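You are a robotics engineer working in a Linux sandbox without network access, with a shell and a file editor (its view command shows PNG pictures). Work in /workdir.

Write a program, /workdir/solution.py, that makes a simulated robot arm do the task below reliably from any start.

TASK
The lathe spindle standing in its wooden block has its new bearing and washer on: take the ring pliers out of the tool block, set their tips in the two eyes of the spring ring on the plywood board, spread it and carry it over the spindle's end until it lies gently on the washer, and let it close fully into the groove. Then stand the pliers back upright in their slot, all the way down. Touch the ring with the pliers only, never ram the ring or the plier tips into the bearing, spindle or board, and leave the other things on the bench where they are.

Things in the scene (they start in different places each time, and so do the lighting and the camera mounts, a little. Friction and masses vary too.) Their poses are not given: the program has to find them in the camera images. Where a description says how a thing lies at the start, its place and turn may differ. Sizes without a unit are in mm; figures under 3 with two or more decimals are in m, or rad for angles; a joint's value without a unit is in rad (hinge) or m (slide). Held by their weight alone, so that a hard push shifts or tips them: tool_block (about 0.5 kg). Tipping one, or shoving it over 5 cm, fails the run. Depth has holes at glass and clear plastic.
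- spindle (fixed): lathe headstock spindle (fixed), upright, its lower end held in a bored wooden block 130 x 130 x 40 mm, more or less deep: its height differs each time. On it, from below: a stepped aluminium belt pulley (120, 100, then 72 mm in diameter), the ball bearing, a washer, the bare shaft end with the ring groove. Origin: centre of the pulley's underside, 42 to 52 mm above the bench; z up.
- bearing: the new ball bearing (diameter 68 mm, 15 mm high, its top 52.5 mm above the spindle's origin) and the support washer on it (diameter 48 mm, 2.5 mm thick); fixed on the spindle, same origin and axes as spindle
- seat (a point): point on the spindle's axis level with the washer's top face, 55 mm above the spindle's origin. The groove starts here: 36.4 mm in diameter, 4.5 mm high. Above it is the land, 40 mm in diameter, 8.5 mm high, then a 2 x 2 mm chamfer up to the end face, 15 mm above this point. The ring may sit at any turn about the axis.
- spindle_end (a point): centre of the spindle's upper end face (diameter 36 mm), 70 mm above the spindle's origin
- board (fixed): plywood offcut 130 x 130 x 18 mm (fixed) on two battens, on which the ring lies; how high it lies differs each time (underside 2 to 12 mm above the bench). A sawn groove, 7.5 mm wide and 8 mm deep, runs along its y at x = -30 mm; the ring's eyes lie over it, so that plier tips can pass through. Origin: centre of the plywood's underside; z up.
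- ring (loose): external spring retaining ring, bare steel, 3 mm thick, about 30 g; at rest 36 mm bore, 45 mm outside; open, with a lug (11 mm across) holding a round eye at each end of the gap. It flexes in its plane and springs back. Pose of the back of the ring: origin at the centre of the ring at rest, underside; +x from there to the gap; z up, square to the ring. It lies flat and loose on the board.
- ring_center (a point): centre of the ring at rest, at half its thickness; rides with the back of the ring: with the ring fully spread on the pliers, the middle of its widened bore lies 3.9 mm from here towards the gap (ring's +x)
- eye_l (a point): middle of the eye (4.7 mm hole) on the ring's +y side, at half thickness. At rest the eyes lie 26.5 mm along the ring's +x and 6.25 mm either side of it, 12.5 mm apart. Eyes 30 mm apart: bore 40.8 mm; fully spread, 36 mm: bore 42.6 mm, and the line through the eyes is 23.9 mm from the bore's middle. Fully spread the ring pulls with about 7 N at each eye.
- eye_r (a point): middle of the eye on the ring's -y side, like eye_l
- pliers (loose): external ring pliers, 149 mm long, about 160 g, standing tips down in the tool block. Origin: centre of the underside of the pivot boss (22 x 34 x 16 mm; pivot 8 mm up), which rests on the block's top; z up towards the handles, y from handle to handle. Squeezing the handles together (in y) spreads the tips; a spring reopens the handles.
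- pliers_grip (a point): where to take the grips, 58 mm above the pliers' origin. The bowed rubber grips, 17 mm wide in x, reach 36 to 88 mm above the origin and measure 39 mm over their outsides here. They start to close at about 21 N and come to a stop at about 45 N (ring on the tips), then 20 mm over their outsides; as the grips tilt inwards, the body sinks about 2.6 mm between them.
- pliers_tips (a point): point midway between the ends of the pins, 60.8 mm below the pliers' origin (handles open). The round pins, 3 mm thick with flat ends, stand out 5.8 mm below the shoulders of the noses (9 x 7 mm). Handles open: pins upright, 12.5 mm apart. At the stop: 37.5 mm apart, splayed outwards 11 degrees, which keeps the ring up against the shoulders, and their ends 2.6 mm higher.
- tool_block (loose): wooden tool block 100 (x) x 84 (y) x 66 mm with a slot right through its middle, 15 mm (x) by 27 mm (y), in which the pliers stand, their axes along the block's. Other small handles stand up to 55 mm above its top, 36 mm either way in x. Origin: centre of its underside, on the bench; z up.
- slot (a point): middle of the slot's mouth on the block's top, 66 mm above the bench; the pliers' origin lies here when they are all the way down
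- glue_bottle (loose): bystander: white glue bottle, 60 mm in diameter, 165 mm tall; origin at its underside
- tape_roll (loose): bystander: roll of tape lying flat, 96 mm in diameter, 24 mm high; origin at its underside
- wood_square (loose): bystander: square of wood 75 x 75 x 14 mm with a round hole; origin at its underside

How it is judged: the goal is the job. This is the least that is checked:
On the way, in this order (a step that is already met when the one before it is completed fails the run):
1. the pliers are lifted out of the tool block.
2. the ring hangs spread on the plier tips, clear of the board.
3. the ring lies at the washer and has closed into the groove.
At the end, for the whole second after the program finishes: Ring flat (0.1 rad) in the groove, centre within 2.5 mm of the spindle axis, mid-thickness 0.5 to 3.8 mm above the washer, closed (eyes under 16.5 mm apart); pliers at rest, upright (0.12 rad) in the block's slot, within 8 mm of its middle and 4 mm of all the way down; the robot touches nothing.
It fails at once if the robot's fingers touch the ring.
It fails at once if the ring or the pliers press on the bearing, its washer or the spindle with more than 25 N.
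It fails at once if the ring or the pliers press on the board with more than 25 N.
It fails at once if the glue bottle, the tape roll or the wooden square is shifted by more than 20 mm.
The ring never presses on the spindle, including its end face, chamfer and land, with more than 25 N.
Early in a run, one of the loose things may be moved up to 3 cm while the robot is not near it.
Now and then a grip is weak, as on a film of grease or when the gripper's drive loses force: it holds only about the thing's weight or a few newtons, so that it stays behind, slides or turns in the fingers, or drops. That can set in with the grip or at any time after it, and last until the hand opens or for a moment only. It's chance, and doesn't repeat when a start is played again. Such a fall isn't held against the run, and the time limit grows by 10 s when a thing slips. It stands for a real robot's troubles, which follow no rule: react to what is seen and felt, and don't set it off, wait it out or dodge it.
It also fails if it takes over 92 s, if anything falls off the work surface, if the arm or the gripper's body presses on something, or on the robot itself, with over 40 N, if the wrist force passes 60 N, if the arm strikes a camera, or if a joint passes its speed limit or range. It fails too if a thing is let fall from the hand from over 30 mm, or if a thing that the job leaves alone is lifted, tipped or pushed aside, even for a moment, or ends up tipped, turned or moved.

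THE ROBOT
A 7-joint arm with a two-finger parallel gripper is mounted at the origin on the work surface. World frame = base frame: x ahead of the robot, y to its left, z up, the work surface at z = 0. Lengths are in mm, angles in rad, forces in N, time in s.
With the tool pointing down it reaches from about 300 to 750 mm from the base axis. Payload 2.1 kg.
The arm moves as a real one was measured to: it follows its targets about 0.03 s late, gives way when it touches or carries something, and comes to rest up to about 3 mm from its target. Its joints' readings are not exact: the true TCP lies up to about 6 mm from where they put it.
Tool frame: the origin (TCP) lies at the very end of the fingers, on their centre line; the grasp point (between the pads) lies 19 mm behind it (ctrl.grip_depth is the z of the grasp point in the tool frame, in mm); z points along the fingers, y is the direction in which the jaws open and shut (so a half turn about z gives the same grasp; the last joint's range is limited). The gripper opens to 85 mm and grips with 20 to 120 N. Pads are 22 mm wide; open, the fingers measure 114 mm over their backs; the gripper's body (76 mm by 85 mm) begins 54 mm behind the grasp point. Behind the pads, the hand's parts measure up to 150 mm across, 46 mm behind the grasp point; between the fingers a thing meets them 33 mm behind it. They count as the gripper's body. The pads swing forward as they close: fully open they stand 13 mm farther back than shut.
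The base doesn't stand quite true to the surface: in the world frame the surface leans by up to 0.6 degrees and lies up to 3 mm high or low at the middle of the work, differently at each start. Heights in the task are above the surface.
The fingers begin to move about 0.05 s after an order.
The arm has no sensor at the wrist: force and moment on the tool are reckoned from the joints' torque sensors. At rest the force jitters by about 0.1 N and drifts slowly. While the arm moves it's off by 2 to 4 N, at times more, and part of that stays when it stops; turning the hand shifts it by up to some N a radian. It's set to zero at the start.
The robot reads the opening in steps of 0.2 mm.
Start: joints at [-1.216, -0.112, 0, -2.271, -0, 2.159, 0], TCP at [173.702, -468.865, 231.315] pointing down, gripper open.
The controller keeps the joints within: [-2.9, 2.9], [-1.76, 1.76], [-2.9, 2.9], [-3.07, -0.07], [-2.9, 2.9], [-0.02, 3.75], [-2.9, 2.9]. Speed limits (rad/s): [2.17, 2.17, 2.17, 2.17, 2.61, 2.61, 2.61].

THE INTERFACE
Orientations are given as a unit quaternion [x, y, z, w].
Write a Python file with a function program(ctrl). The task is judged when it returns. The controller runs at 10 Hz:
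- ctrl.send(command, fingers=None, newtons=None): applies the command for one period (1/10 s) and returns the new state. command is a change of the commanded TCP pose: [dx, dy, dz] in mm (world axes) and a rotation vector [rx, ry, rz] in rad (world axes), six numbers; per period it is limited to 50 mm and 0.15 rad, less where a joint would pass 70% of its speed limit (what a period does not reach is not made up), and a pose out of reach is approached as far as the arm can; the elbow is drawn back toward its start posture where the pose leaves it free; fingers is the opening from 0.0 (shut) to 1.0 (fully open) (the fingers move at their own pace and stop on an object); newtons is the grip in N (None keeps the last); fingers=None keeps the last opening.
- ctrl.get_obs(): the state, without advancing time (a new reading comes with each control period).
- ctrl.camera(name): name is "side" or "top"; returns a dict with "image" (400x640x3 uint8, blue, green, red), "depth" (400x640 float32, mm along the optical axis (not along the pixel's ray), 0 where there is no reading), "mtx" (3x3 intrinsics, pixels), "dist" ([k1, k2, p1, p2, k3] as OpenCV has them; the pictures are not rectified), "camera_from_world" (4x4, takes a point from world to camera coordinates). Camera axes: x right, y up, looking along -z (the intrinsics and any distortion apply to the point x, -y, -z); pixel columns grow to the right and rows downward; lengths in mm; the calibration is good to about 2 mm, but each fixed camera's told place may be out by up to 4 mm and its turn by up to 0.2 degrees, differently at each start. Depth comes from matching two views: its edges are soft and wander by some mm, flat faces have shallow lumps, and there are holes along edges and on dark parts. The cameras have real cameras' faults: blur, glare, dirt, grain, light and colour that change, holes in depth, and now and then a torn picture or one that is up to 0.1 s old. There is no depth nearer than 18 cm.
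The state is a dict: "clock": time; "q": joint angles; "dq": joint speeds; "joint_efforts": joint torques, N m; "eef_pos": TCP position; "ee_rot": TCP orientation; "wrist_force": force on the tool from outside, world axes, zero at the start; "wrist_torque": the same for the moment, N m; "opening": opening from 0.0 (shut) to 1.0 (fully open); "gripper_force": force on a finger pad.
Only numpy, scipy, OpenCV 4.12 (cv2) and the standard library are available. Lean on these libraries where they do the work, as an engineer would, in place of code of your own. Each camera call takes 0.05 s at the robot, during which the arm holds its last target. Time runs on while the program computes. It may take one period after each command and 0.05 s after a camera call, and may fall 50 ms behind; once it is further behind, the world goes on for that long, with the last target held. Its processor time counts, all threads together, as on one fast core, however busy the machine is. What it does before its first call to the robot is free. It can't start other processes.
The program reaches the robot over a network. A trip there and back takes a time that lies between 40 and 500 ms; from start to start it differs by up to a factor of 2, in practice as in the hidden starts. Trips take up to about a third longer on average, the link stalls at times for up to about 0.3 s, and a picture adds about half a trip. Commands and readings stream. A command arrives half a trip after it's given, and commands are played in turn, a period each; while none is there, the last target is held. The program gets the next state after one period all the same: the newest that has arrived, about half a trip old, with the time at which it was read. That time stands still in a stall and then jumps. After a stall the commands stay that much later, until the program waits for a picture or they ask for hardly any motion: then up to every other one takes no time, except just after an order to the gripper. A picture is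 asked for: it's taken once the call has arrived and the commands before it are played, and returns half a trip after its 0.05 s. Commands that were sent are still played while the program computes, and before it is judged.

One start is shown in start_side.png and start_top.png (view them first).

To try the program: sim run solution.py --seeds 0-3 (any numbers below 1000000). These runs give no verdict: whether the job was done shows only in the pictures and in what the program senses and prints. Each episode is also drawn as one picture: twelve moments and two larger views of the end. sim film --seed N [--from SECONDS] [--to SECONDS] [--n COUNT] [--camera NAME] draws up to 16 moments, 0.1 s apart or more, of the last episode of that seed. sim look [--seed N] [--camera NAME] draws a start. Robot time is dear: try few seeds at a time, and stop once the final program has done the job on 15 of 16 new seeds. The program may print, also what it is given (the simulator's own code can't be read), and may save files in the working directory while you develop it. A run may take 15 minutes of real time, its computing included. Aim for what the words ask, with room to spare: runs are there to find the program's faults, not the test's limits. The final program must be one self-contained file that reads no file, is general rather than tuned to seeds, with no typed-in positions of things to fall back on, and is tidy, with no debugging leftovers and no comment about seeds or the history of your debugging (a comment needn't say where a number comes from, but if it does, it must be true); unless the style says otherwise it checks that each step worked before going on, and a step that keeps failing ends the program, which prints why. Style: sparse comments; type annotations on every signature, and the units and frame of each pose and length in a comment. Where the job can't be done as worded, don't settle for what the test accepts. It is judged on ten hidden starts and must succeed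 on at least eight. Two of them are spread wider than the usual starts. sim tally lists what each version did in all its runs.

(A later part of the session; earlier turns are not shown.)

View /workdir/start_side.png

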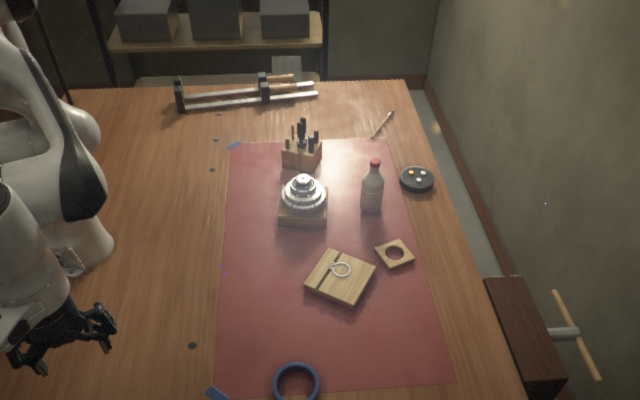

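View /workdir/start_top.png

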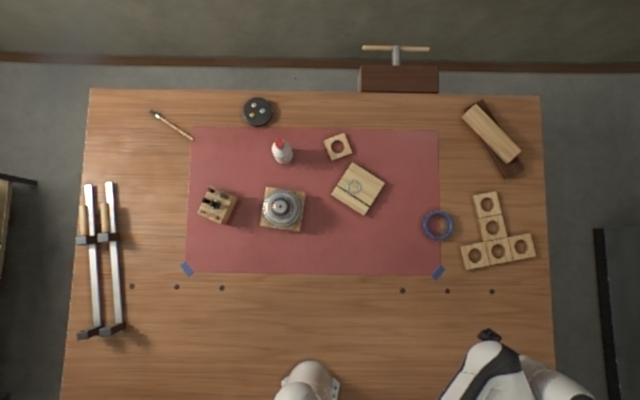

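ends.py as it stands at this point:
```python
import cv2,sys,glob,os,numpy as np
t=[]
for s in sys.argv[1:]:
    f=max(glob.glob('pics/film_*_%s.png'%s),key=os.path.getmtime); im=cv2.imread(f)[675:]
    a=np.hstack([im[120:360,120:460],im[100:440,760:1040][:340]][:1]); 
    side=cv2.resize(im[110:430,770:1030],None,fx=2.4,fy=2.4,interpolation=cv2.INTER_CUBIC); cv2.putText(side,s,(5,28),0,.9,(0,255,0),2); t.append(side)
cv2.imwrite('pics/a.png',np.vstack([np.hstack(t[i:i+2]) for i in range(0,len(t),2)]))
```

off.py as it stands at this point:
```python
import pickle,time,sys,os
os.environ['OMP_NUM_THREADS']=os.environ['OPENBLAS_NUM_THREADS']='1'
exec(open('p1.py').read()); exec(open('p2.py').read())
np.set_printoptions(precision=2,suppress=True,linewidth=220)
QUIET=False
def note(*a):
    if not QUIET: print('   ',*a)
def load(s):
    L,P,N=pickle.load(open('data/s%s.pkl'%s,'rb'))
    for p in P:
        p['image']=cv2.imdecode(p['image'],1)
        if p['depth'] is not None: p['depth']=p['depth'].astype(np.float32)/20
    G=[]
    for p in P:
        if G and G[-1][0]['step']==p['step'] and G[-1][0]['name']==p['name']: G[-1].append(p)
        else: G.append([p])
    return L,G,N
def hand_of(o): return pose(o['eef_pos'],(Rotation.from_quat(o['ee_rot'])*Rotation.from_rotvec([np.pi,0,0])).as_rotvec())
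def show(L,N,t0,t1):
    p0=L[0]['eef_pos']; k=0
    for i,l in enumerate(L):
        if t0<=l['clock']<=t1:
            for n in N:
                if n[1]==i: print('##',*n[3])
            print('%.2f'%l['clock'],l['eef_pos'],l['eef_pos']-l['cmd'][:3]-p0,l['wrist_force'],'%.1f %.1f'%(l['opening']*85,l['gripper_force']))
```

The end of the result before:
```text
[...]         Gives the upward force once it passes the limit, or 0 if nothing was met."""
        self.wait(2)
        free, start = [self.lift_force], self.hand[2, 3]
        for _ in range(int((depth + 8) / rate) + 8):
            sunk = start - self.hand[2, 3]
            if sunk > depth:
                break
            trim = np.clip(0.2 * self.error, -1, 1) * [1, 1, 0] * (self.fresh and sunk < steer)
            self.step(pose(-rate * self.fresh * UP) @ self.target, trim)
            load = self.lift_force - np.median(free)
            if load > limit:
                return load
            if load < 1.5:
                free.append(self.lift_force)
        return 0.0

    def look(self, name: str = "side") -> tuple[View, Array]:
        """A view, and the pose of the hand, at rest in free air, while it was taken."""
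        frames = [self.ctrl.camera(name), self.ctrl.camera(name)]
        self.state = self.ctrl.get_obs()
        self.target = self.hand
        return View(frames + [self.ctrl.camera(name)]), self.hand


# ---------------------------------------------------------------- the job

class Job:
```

```bash
cd /workdir && md5sum solution.py; sim run solution.py --seeds 600-603 | tee final_log.txt | grep -v drawn; python3 ends.py 600 601 602 603
```

View /workdir/pics/a.png

```text
a7bbf448256a2ceb95677840a354d132  solution.py
seed 600: ran (61.31 s, 0.62 s of it while the program computed)
  peaks (forces smoothed over 0.04 s; joint_speed as a share of its limit): {'wrist_N': 10.02, 'joint_speed': 0.71}
  printed:
     10.7 s: pliers lifted out, grips 38.1 mm apart
     26.2 s: tips 5.9 mm into the eyes
     28.0 s: ring spread
     30.2 s: ring lifted off the board
     44.3 s: ring on the washer, 14.7 mm below the spindle's end
     46.0 s: ring closed, grips back at 37.4 mm and 22 N
     59.9 s: done: the pliers stand in the block
seed 601: ran (64.27 s, 0.79 s of it while the program computed)
  peaks (forces smoothed over 0.04 s; joint_speed as a share of its limit): {'wrist_N': 14.01, 'joint_speed': 0.68}
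  printed:
     11.0 s: pliers lifted out, grips 38.1 mm apart
     25.1 s: tips 4.8 mm into the eyes
     26.9 s: ring spread
     29.1 s: ring lifted off the board
     44.9 s: ring on the washer, 14.6 mm below the spindle's end
     46.6 s: ring closed, grips back at 37.4 mm and 23 N
     62.8 s: done: the pliers stand in the block
seed 602: ran (65.27 s, 0.54 s of it while the program computed)
  peaks (forces smoothed over 0.04 s; joint_speed as a share of its limit): {'wrist_N': 10.06, 'joint_speed': 0.6}
  printed:
     11.8 s: pliers lifted out, grips 38.1 mm apart
     28.3 s: tips 5.1 mm into the eyes
     30.1 s: ring spread
     32.4 s: ring lifted off the board
     47.8 s: ring on the washer, 14.0 mm below the spindle's end
     49.7 s: ring closed, grips back at 37.4 mm and 22 N
     63.8 s: done: the pliers stand in the block
seed 603: ran (70.26 s, 0.89 s of it while the program computed)
  peaks (forces smoothed over 0.04 s; joint_speed as a share of its limit): {'wrist_N': 12.2, 'joint_speed': 0.69}
  printed:
     13.7 s: pliers lifted out, grips 38.3 mm apart
     31.2 s: tips 6.0 mm into the eyes
     33.0 s: ring spread
     35.3 s: ring lifted off the board
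     49.7 s: ring on the washer, 15.0 mm below the spindle's end
     51.6 s: ring closed, grips back at 37.4 mm and 23 N
     68.8 s: done: the pliers stand in the block
4 run
```

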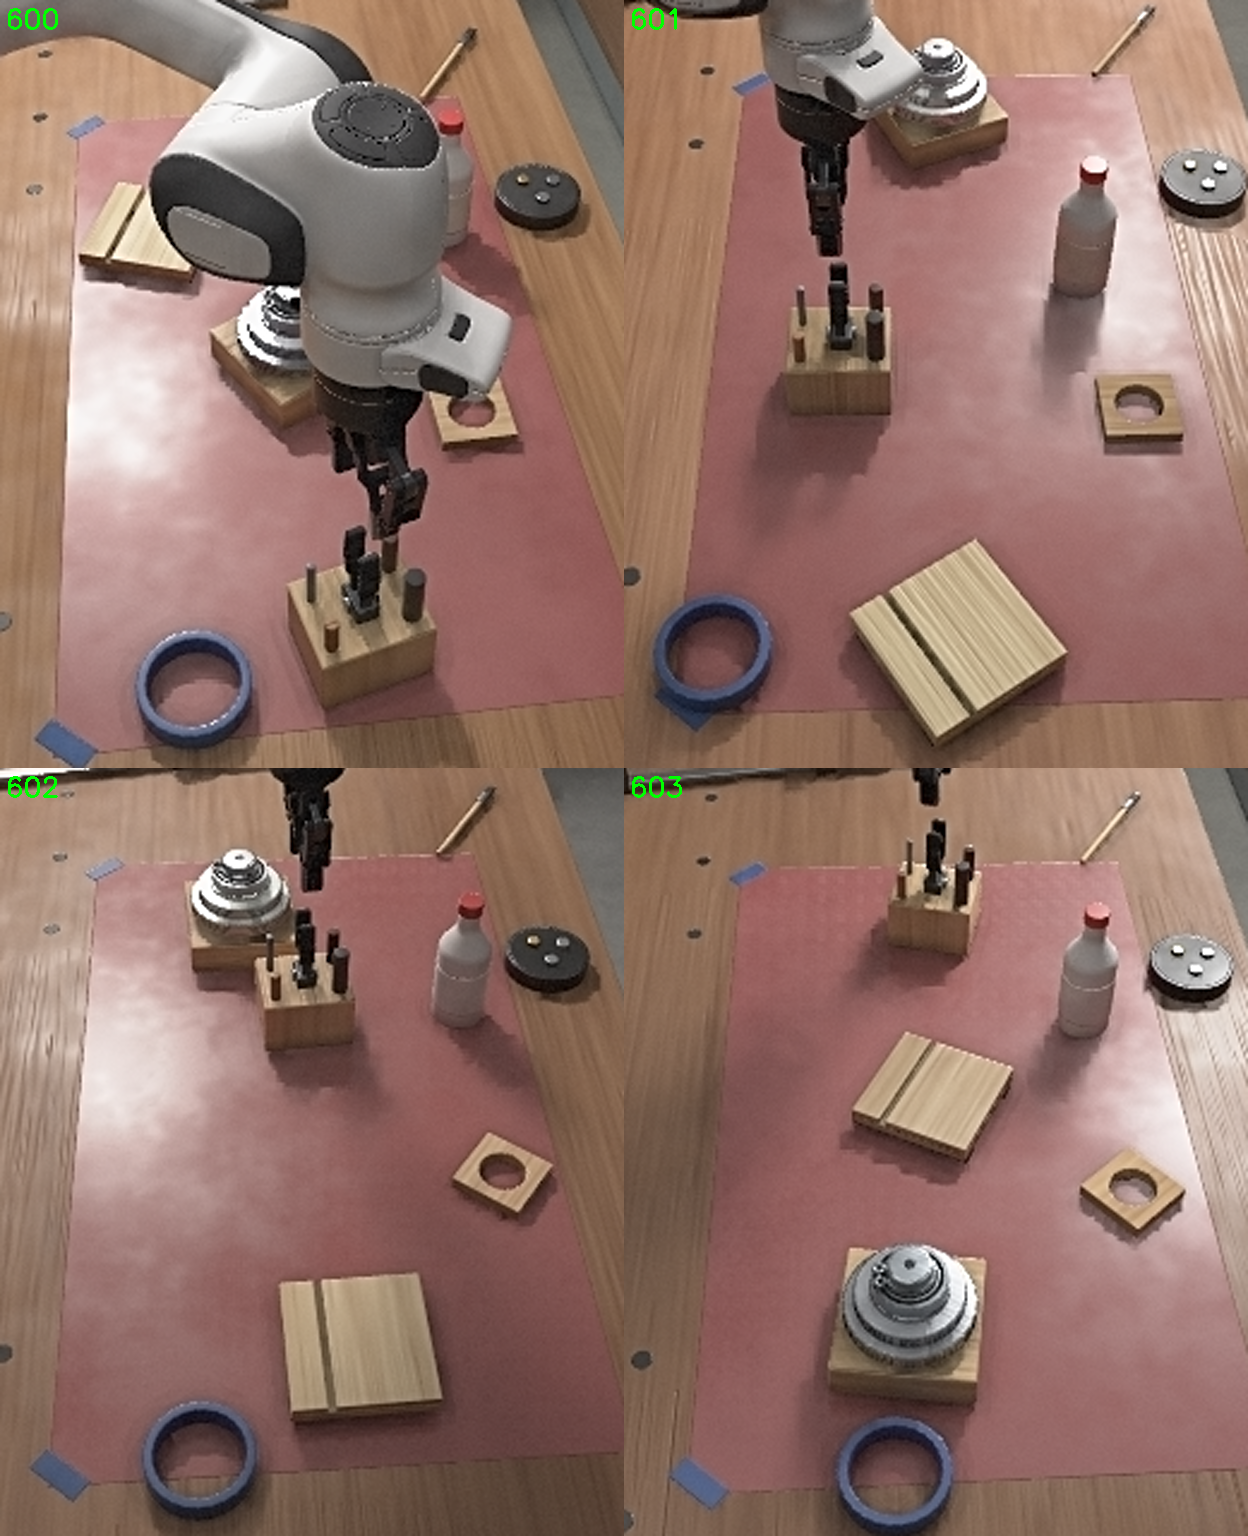

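```bash
cd /workdir && sim run solution.py --seeds 604-607 | tee -a final_log.txt | grep -v drawn; python3 ends.py 604 605 606 607
```

View /workdir/pics/a.png

```text
seed 604: ran (72.68 s, 0.77 s of it while the program computed)
  peaks (forces smoothed over 0.04 s; joint_speed as a share of its limit): {'wrist_N': 11.96, 'joint_speed': 0.7}
  printed:
     12.9 s: pliers lifted out, grips 38.1 mm apart
     30.5 s: tips 5.5 mm into the eyes
     32.3 s: ring spread
     34.4 s: ring lifted off the board
     49.6 s: ring on the washer, 14.1 mm below the spindle's end
     51.4 s: ring closed, grips back at 37.4 mm and 22 N
     71.2 s: done: the pliers stand in the block
seed 605: ran (62.7 s, 0.88 s of it while the program computed)
  peaks (forces smoothed over 0.04 s; joint_speed as a share of its limit): {'wrist_N': 20.54, 'joint_speed': 0.71}
  printed:
     11.9 s: pliers lifted out, grips 38.1 mm apart
     26.4 s: tips 5.5 mm into the eyes
     28.1 s: ring spread
     30.4 s: ring lifted off the board
     42.6 s: ring on the washer, 14.2 mm below the spindle's end
     44.4 s: ring closed, grips back at 37.4 mm and 23 N
     61.3 s: done: the pliers stand in the block
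seed 606: ran (65.08 s, 0.82 s of it while the program computed)
  peaks (forces smoothed over 0.04 s; joint_speed as a share of its limit): {'wrist_N': 12.83, 'joint_speed': 0.74}
  printed:
     12.7 s: pliers lifted out, grips 38.1 mm apart
     28.6 s: tips 5.5 mm into the eyes
     30.4 s: ring spread
     32.6 s: ring lifted off the board
     47.5 s: ring on the washer, 14.5 mm below the spindle's end
     49.2 s: ring closed, grips back at 37.4 mm and 23 N
     63.6 s: done: the pliers stand in the block
seed 607: ran (65.13 s, 0.82 s of it while the program computed)
  peaks (forces smoothed over 0.04 s; joint_speed as a share of its limit): {'wrist_N': 20.26, 'joint_speed': 0.59}
  printed:
     10.5 s: pliers lifted out, grips 38.1 mm apart
     25.8 s: tips 5.8 mm into the eyes
     27.6 s: ring spread
     29.8 s: ring lifted off the board
     44.9 s: ring on the washer, 14.5 mm below the spindle's end
     46.6 s: ring closed, grips back at 37.4 mm and 22 N
     63.7 s: done: the pliers stand in the block
4 run
```

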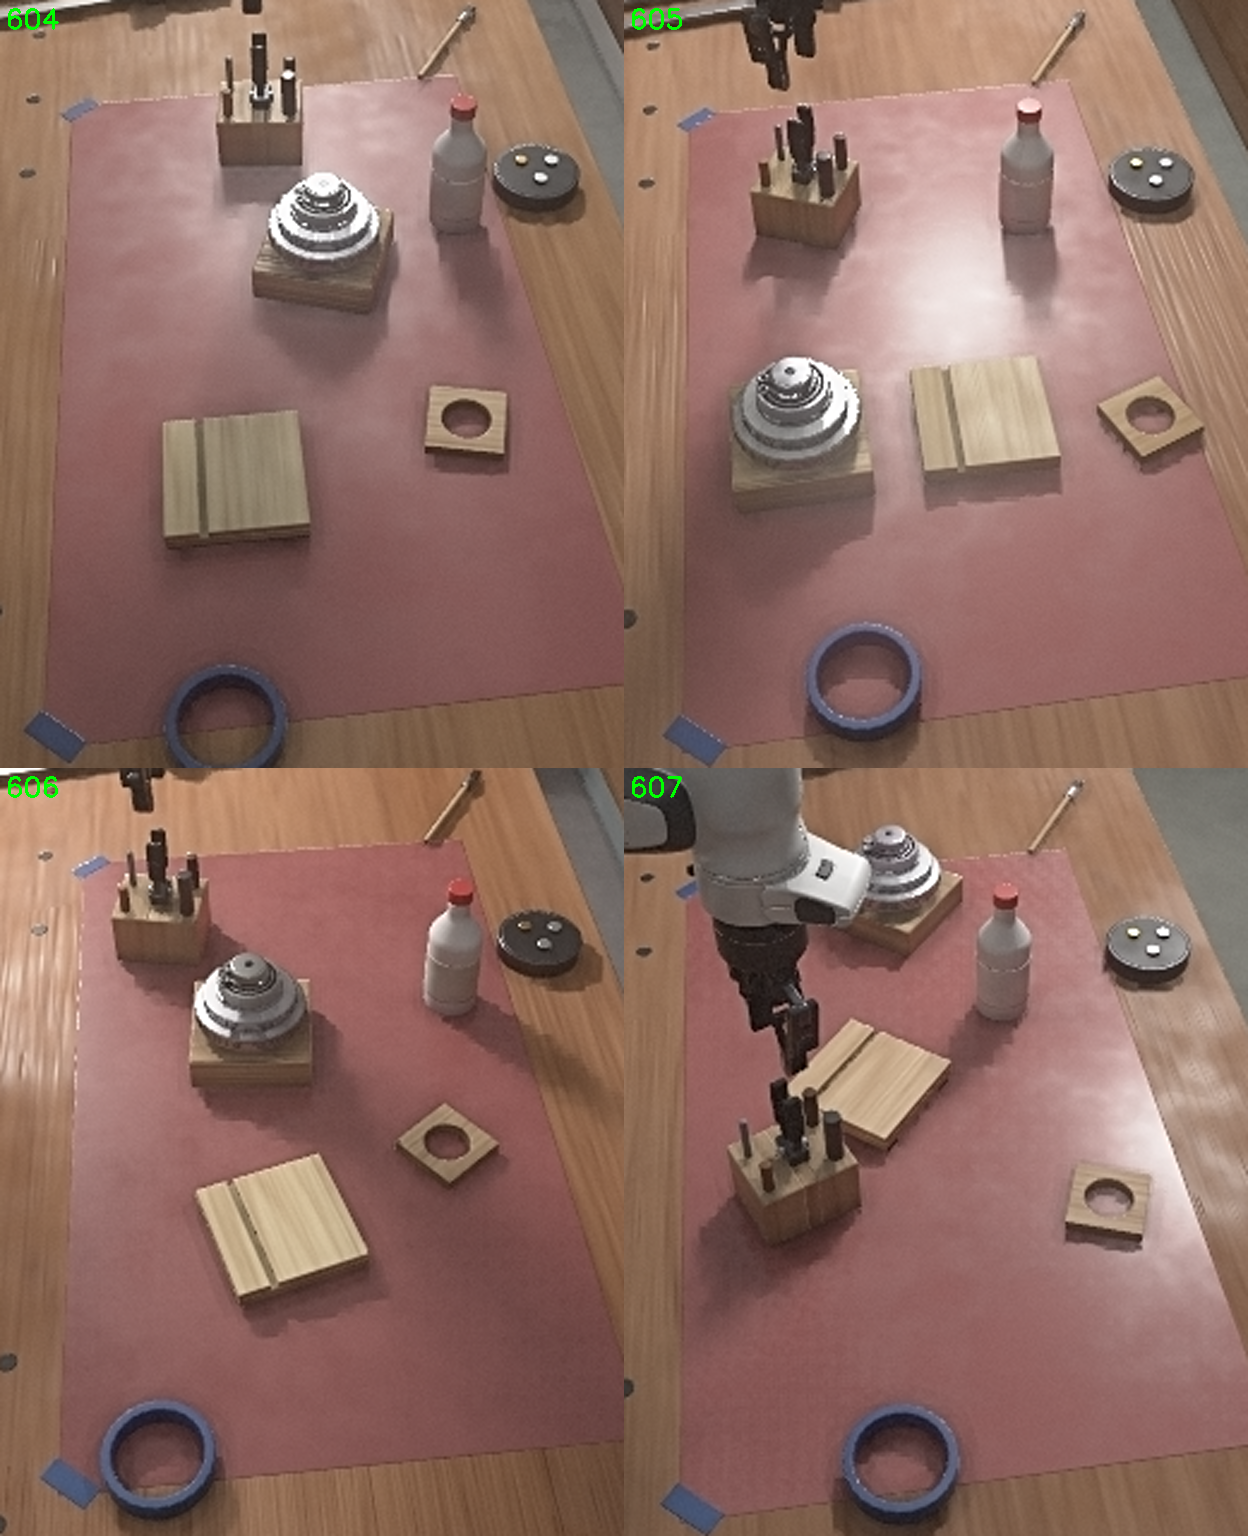

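```bash
cd /workdir && sim run solution.py --seeds 608-611 | tee -a final_log.txt | grep -v drawn; python3 ends.py 608 609 610 611
```

View /workdir/pics/a.png

```bash
cd /workdir && python3 - <<'EOF'
from off import *
for sd in [1,2,3,4,5,6,7,10,11,12,103,200,202,313,320,401]:
    L,G,N=load(sd); t=np.array([l['clock'] for l in L]); f=np.linalg.norm([l['wrist_force'] for l in L],axis=1); o=[]
    for k in ('sound','probe','spread','lower','release','stow'):
        o.append((k,[round(f[(t>n[0]-1.5)&(t<n[0]+.6)].max()) for n in N if n[3][0]==k]))
    print(sd,round(f.max()),o)
EOF
```

```text
seed 608: ran (67.78 s, 0.7 s of it while the program computed)
  peaks (forces smoothed over 0.04 s; joint_speed as a share of its limit): {'wrist_N': 9.06, 'joint_speed': 0.7}
  printed:
     11.8 s: pliers lifted out, grips 38.1 mm apart
     26.6 s: tips 5.4 mm into the eyes
     28.4 s: ring spread
     30.7 s: ring lifted off the board
     48.3 s: ring on the washer, 14.4 mm below the spindle's end
     50.0 s: ring closed, grips back at 37.4 mm and 22 N
     66.3 s: done: the pliers stand in the block
seed 609: ran (65.4 s, 0.78 s of it while the program computed)
  peaks (forces smoothed over 0.04 s; joint_speed as a share of its limit): {'wrist_N': 11.78, 'joint_speed': 0.6}
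  printed:
     12.3 s: pliers lifted out, grips 38.1 mm apart
     27.3 s: tips 5.8 mm into the eyes
     29.1 s: ring spread
     31.2 s: ring lifted off the board
     45.6 s: ring on the washer, 14.0 mm below the spindle's end
     47.3 s: ring closed, grips back at 37.4 mm and 22 N
     64.0 s: done: the pliers stand in the block
seed 610: ran (61.38 s, 0.61 s of it while the program computed)
  peaks (forces smoothed over 0.04 s; joint_speed as a share of its limit): {'wrist_N': 7.99, 'joint_speed': 0.63}
  printed:
     11.1 s: pliers lifted out, grips 38.1 mm apart
     24.4 s: tips 6.0 mm into the eyes
     26.2 s: ring spread
     28.5 s: ring lifted off the board
     43.5 s: ring on the washer, 14.8 mm below the spindle's end
     45.2 s: ring closed, grips back at 37.4 mm and 23 N
     59.9 s: done: the pliers stand in the block
seed 611: ran (65.28 s, 0.67 s of it while the program computed)
  peaks (forces smoothed over 0.04 s; joint_speed as a share of its limit): {'wrist_N': 9.16, 'joint_speed': 0.58}
  printed:
     11.3 s: pliers lifted out, grips 38.1 mm apart
     26.5 s: tips 5.4 mm into the eyes
     28.3 s: ring spread
     30.6 s: ring lifted off the board
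     45.6 s: ring on the washer, 14.3 mm below the spindle's end
     47.5 s: ring closed, grips back at 37.4 mm and 22 N
     63.8 s: done: the pliers stand in the block
4 run
```

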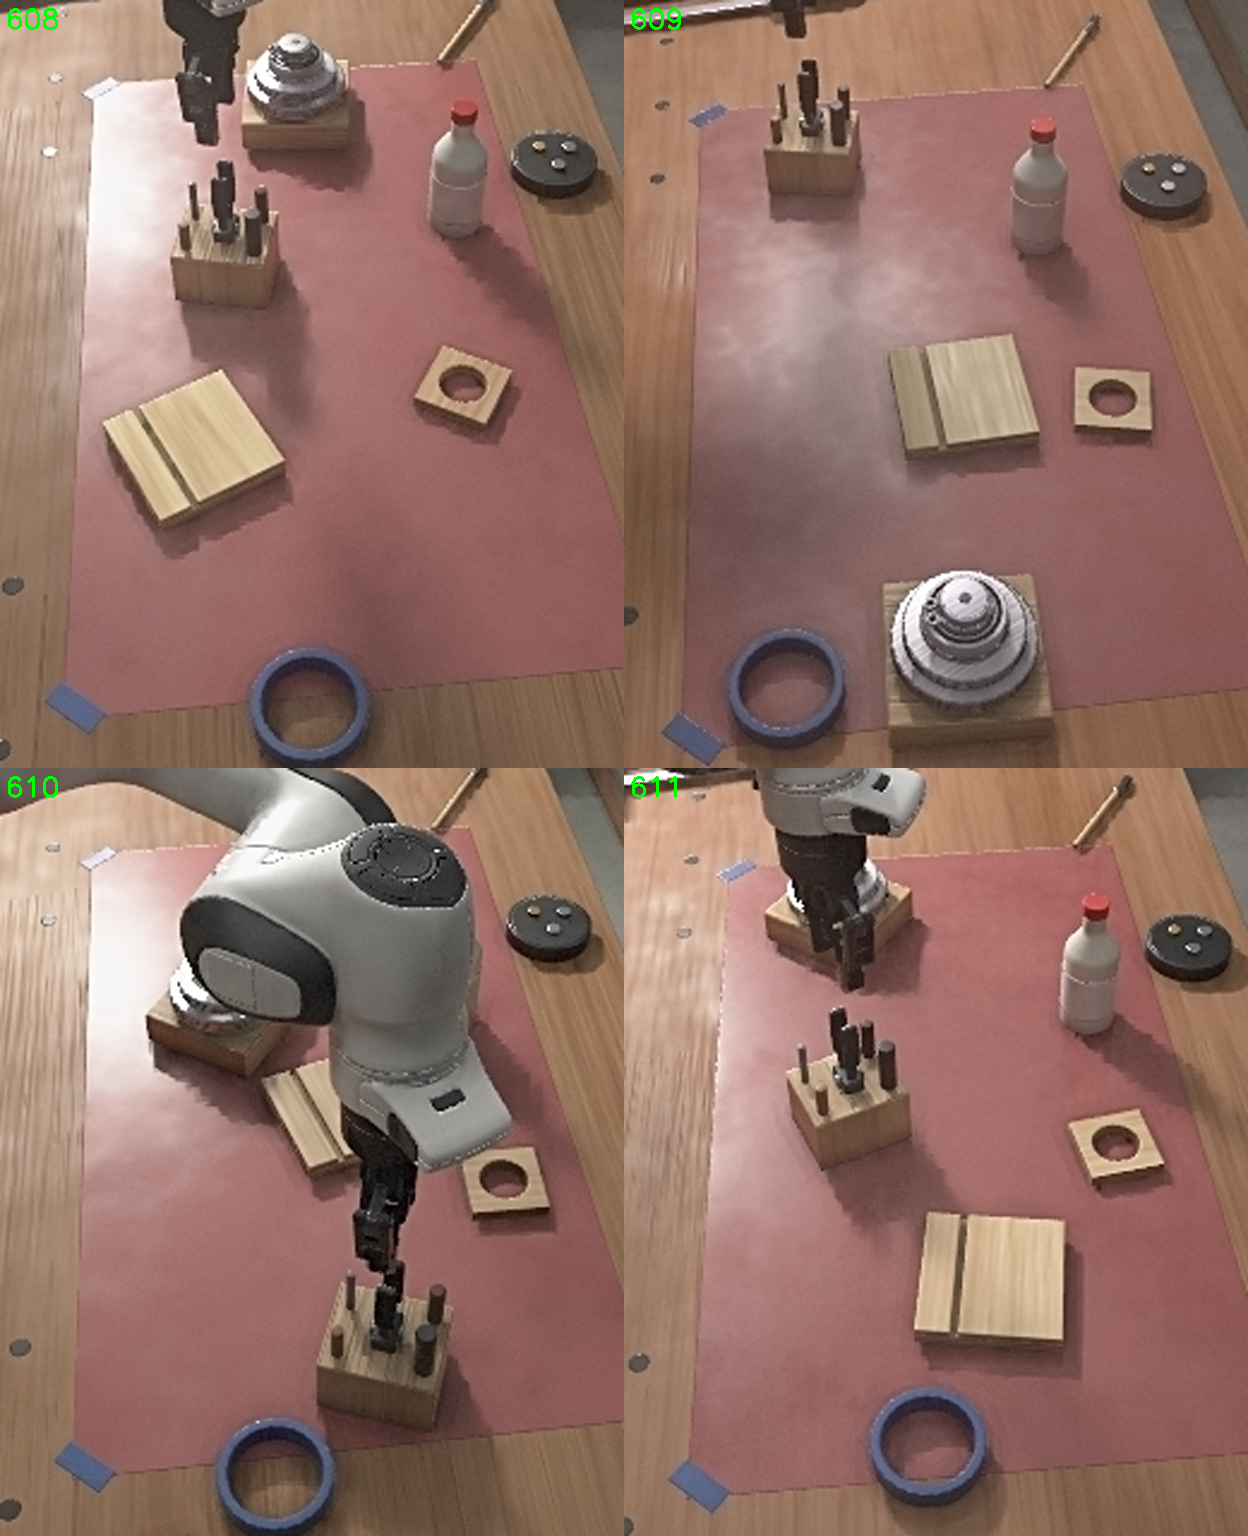

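```text
1 11 [('sound', [9, 9]), ('probe', [10]), ('spread', [10]), ('lower', [11]), ('release', [11]), ('stow', [11])]
2 12 [('sound', [5, 6]), ('probe', [12]), ('spread', [12]), ('lower', [7]), ('release', [7]), ('stow', [9])]
3 9 [('sound', [6, 5]), ('probe', [5]), ('spread', [7]), ('lower', [9]), ('release', [9]), ('stow', [9])]
4 11 [('sound', [6, 7]), ('probe', [11]), ('spread', [11]), ('lower', [8]), ('release', [9]), ('stow', [11])]
5 12 [('sound', [5, 7]), ('probe', [6]), ('spread', [6]), ('lower', [9]), ('release', [9]), ('stow', [12])]
6 12 [('sound', [9, 9]), ('probe', [9]), ('spread', [10]), ('lower', [11]), ('release', [10]), ('stow', [12])]
7 13 [('sound', [6, 6]), ('probe', [10]), ('spread', [12]), ('lower', [7]), ('release', [7]), ('stow', [13])]
10 9 [('sound', [6, 5, 5]), ('probe', [5, 8]), ('spread', [8]), ('lower', [8]), ('release', [8]), ('stow', [9])]
11 15 [('sound', [6, 6]), ('probe', [4, 5, 7]), ('spread', [7]), ('lower', [8]), ('release', [8]), ('stow', [15])]
12 13 [('sound', [5, 5]), ('probe', [4]), ('spread', [5]), ('lower', [8]), ('release', [8]), ('stow', [13])]
103 11 [('sound', [5, 6]), ('probe', [6]), ('spread', [6]), ('lower', [8]), ('release', [8]), ('stow', [11])]
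200 8 [('sound', [4, 5]), ('probe', [6]), ('spread', [7]), ('lower', [8]), ('release', [8]), ('stow', [7])]
202 13 [('sound', [6, 5]), ('probe', [8]), ('spread', [8]), ('lower', [8]), ('release', [8]), ('stow', [13])]
313 10 [('sound', [7, 7]), ('probe', [6, 6, 5, 5, 6, 5, 7]), ('spread', [6, 8]), ('lower', [5]), ('release', [6, 6]), ('stow', [10])]
320 12 [('sound', [7, 5]), ('probe', [6]), ('spread', [6]), ('lower', [6]), ('release', [6]), ('stow', [12])]
401 10 [('sound', [8, 8]), ('probe', [8]), ('spread', [8]), ('lower', [8]), ('release', [8]), ('stow', [10])]
```

```bash
cd /workdir && sim run solution.py --seeds 612-615 | tee -a final_log.txt | grep -v drawn; python3 ends.py 612 613 614 615; sim tally | tail -1
```

View /workdir/pics/a.png

```text
seed 612: ran (64.19 s, 0.69 s of it while the program computed)
  peaks (forces smoothed over 0.04 s; joint_speed as a share of its limit): {'wrist_N': 13.47, 'joint_speed': 0.71}
  printed:
     11.8 s: pliers lifted out, grips 38.1 mm apart
     26.1 s: tips 5.5 mm into the eyes
     27.9 s: ring spread
     30.3 s: ring lifted off the board
     44.6 s: ring on the washer, 14.2 mm below the spindle's end
     46.3 s: ring closed, grips back at 37.4 mm and 22 N
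     62.7 s: done: the pliers stand in the block
seed 613: ran (65.65 s, 0.68 s of it while the program computed)
  peaks (forces smoothed over 0.04 s; joint_speed as a share of its limit): {'wrist_N': 6.04, 'joint_speed': 0.54}
  printed:
     11.2 s: pliers lifted out, grips 38.1 mm apart
     28.3 s: tips 6.1 mm into the eyes
     30.1 s: ring spread
     32.5 s: ring lifted off the board
     47.6 s: ring on the washer, 14.5 mm below the spindle's end
     49.5 s: ring closed, grips back at 37.4 mm and 22 N
     64.1 s: done: the pliers stand in the block
seed 614: ran (65.4 s, 0.83 s of it while the program computed)
  peaks (forces smoothed over 0.04 s; joint_speed as a share of its limit): {'wrist_N': 9.2, 'joint_speed': 0.61}
  printed:
     12.6 s: pliers lifted out, grips 38.1 mm apart
     28.4 s: tips 5.7 mm into the eyes
     30.2 s: ring spread
     32.4 s: ring lifted off the board
     47.4 s: ring on the washer, 14.6 mm below the spindle's end
     49.1 s: ring closed, grips back at 37.4 mm and 22 N
     64.0 s: done: the pliers stand in the block
seed 615: ran (68.18 s, 0.68 s of it while the program computed)
  peaks (forces smoothed over 0.04 s; joint_speed as a share of its limit): {'wrist_N': 13.74, 'joint_speed': 0.55}
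  printed:
     12.0 s: pliers lifted out, grips 38.1 mm apart
     27.9 s: tips 5.4 mm into the eyes
     29.7 s: ring spread
     32.0 s: ring lifted off the board
     48.8 s: ring on the washer, 14.4 mm below the spindle's end
     50.6 s: ring closed, grips back at 37.4 mm and 23 N
     66.7 s: done: the pliers stand in the block
4 run
version 25, solution.py as it stands: 16 runs, on seeds 600-615; peak wrist force 20 N, highest fall 1 mm, largest shift of a thing to be left alone 0 mm
```

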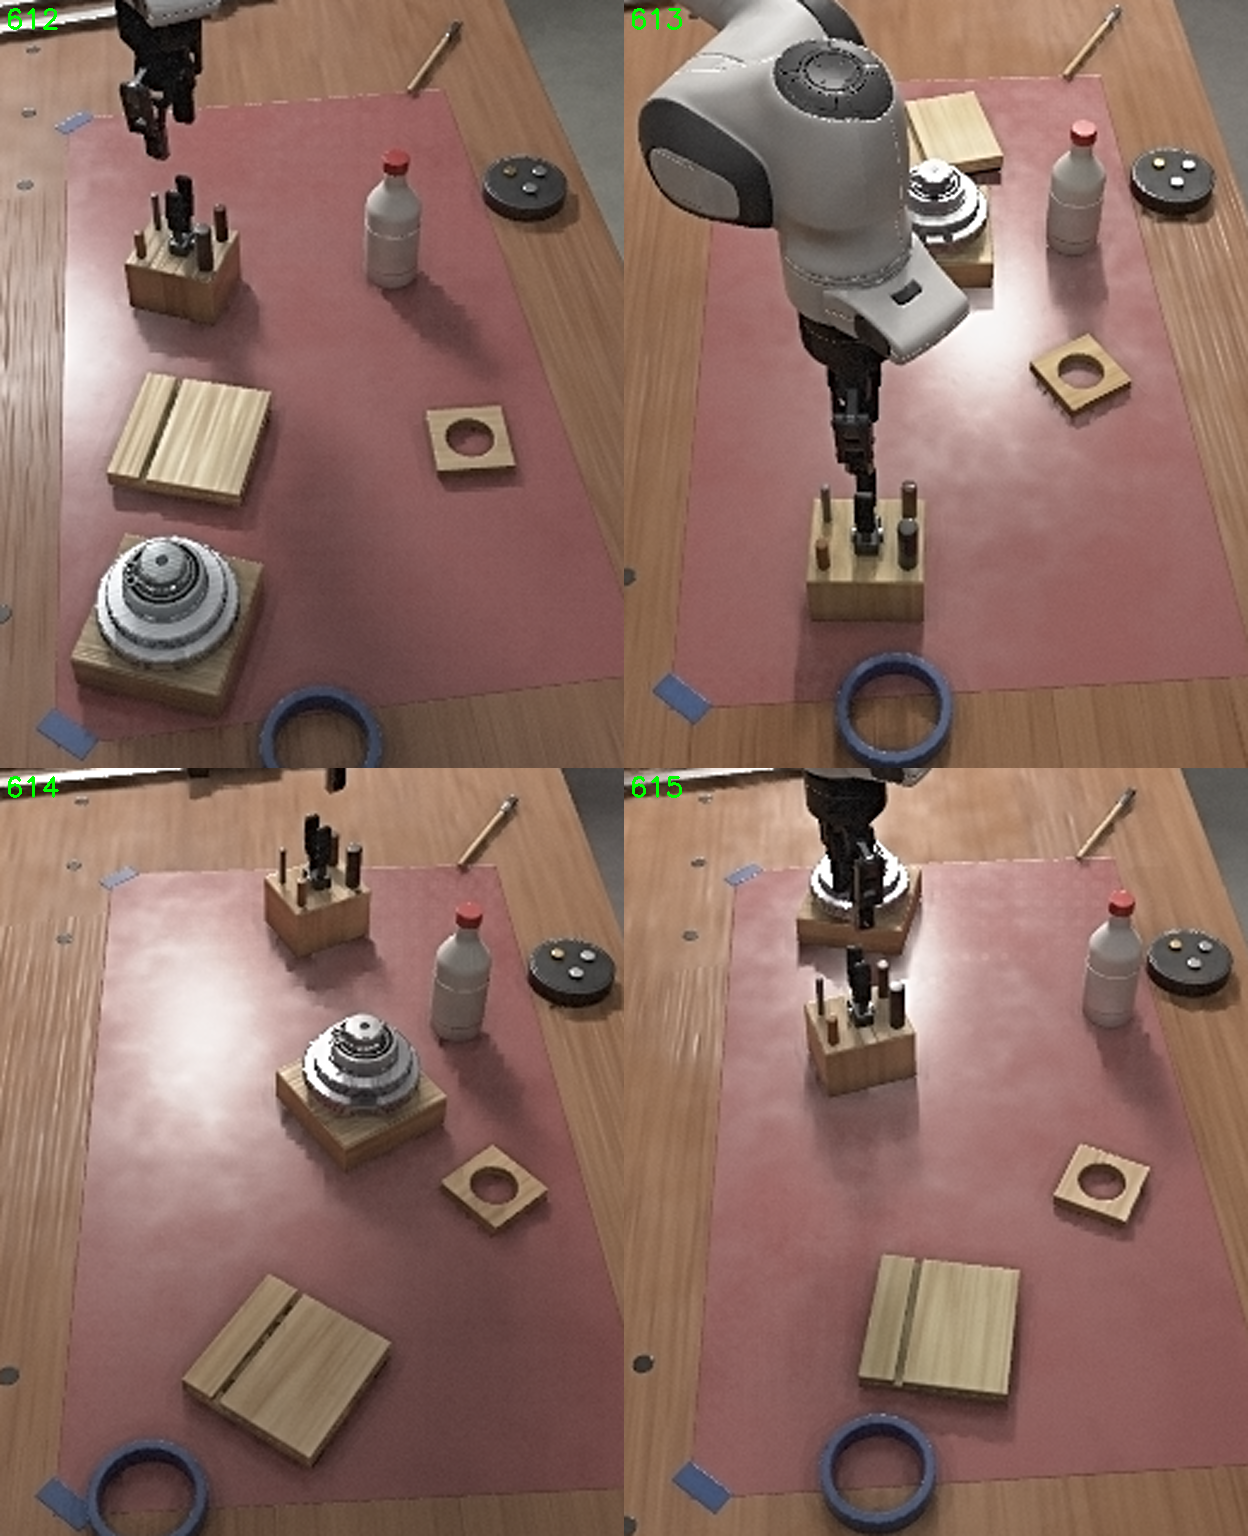

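```bash
cd /workdir && for x in "600 48.2" "610 47.4" "611 49.7" "615 52.8"; do set -- $x; sim film --seed $1 --from $2 --to $(python3 -c "print($2+0.4)") --n 2 --camera side; done; sim film --seed 604 --from 58 --to 70 --n 12 --camera side; python3 - <<'EOF'
import cv2,glob,os,numpy as np
for s in (600,610,611,615,604):
    f=max(glob.glob('/workdir/pics/part_*_%d.png'%s),key=os.path.getmtime); print(f,cv2.imread(f).shape)
EOF
```

```text
picture: /workdir/pics/part_2_600.png
picture: /workdir/pics/part_3_610.png
picture: /workdir/pics/part_4_611.png
picture: /workdir/pics/part_5_615.png
picture: /workdir/pics/part_6_604.png
/workdir/pics/part_2_600.png (450, 1200, 3)
/workdir/pics/part_3_610.png (450, 1200, 3)
/workdir/pics/part_4_611.png (450, 1200, 3)
/workdir/pics/part_5_615.png (450, 1200, 3)
/workdir/pics/part_6_604.png (675, 1200, 3)
```

```bash
cd /workdir && python3 - <<'EOF'
import cv2,glob,os,numpy as np
t=[]
for s,(x,y) in {600:(282,300),610:(205,210),611:(215,110),615:(237,100)}.items():
    im=cv2.imread(max(glob.glob('pics/part_*_%d.png'%s),key=os.path.getmtime))[:,600:]
    u,v=int(170+x/2.4),int(110+y/2.4); c=cv2.resize(im[v-25:v+25,u-25:u+25],(300,300),interpolation=cv2.INTER_CUBIC); cv2.putText(c,str(s),(5,25),0,.8,(0,255,0),2); t.append(c)
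im=cv2.imread('pics/part_6_604.png')
rows=[np.hstack([cv2.resize(im[r*225+10:r*225+105,c*300+105:c*300+168],(200,300),interpolation=cv2.INTER_CUBIC) for r,c in [divmod(i,4) for i in range(k,k+6)]]) for k in (0,6)]
cv2.imwrite('pics/a.png',np.vstack([np.hstack(t)]+rows))
EOF
md5sum solution.py; grep -in "seed\|note\|debug\|open(" solution.py; sed -n 1,62p solution.py
```

View /workdir/pics/a.png

```text
a7bbf448256a2ceb95677840a354d132  solution.py
"""Fit a retaining ring on a lathe spindle with ring pliers.

Lengths are in mm, angles in rad, forces in N. A pose is a 4x4 matrix. The frames are:
  robot:  the world as the joint readings give it;
  seen:   the world as a camera gives it (the side camera, unless said otherwise), some mm from the robot frame;
  hand:   origin at the TCP, x along the tool's x, z from the fingers up to the wrist;
  pliers: origin under the pivot boss, y from handle to handle, z towards the handles;
  board:  origin in the middle of the board's top, y along its groove, z up.
"""
from __future__ import annotations

from contextlib import suppress
from typing import Any, Callable, Sequence

import cv2
import numpy as np
from scipy.optimize import least_squares
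from scipy.spatial.transform import Rotation
from scipy.special import ndtr

Array = np.ndarray
Vector = Sequence[float] | Array
Solids = list[Array]  # convex bodies, each given by its corners

ORIGIN = np.zeros(3)
UP = np.array([0.0, 0.0, 1.0])
LUMA = np.array([0.114, 0.587, 0.299])

# Pliers frame, mm.
TIPS = np.array([0.0, 0.0, -60.8])
GRIP = np.array([0.0, 0.0, 58.0])
PIVOT = np.array([0.0, 0.0, 8.0])
RING_TOP = -53.3  # z of the ring's top face on the spread tips
FULL_TURN = 0.19  # of each half of the pliers at the stop
# Heights, mm.
BLOCK_HEIGHT = 66.0
RING_THICKNESS = 3.0
SEAT_DEPTH = 15.0  # washer below the spindle's end
# From the line through the eyes to the middle of the bore, mm.
BORE_AT_REST = 26.5
BORE_SPREAD = 23.9
GROOVE_X = -30.0  # board frame, mm
# How far the ring's gap may be turned from facing the groove, rad.
AS_LAID, DISTURBED = 0.02, 0.3


class Failure(Exception):
    """A step did not work."""


class Slip(Failure):
    """The pliers have moved in the fingers, or left them."""


class Unseen(Failure):
    """The fingers or the pliers do not show where they should be."""


# ---------------------------------------------------------------- geometry

def pose(position: Vector = (0, 0, 0), rotvec: Vector = (0, 0, 0)) -> Array:
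    matrix = np.eye(4)
```

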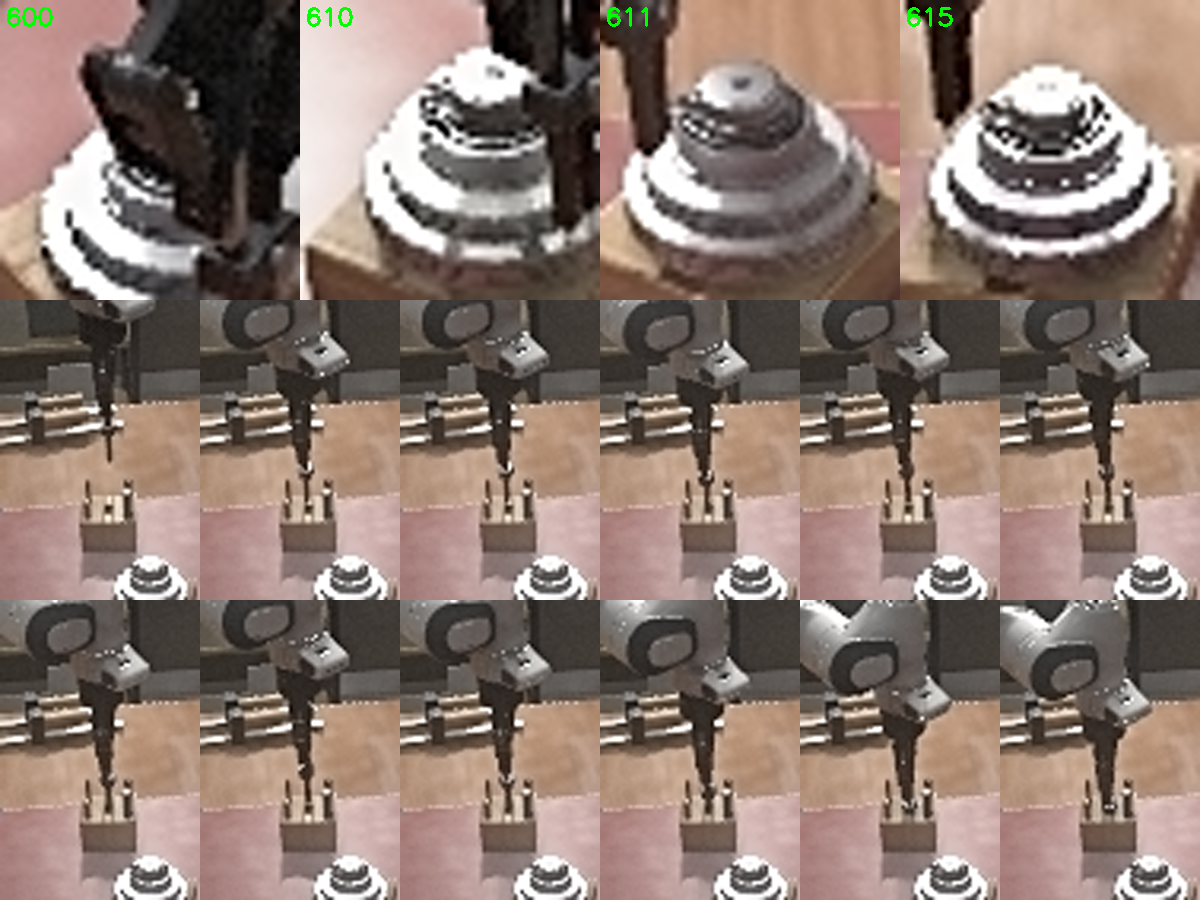

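```bash
cd /workdir && sim film --seed 600 --from 0 --to 60 --n 2 --camera top; python3 - <<'EOF'
import cv2,glob,os,numpy as np
im=cv2.imread(max(glob.glob('pics/part_*_600.png'),key=os.path.getmtime))
cv2.imwrite('pics/a.png',np.hstack([cv2.resize(im[170:310,o+210:o+350],None,fx=5,fy=5,interpolation=cv2.INTER_CUBIC) for o in (0,600)]))
EOF
```

View /workdir/pics/a.png

```text
picture: /workdir/pics/part_7_600.png
```

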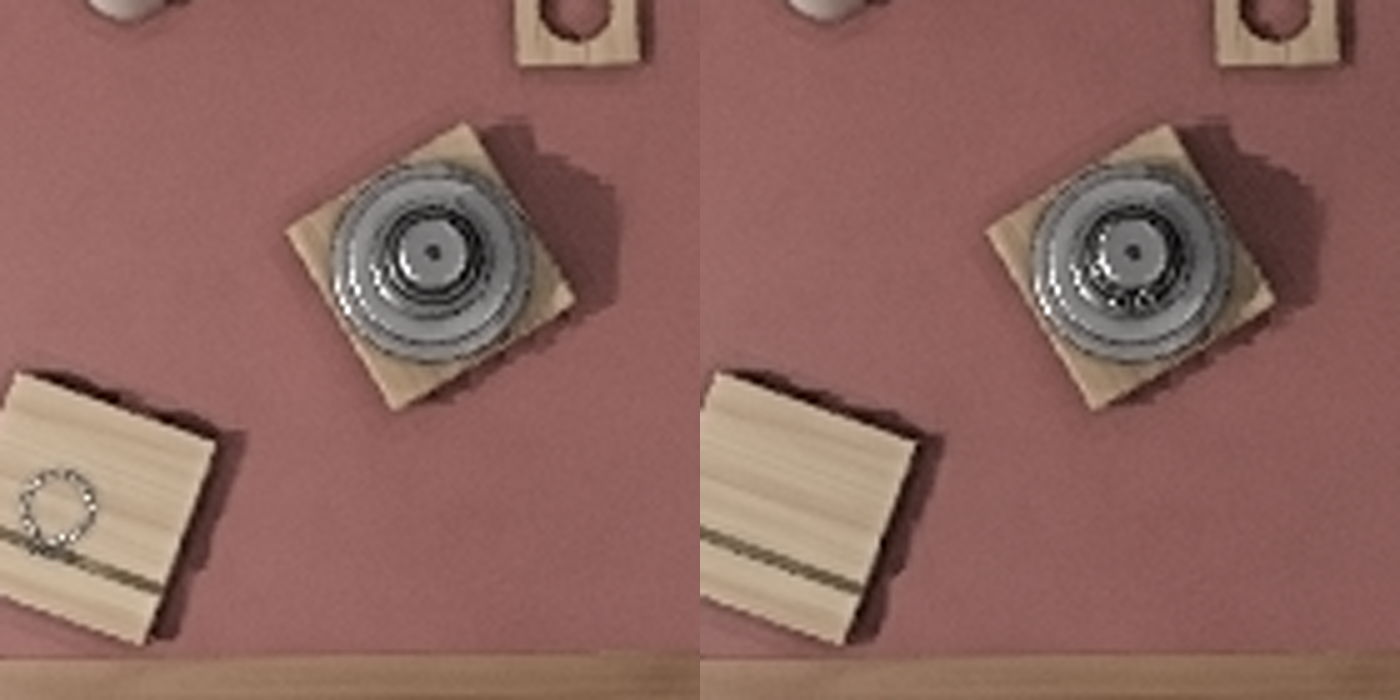

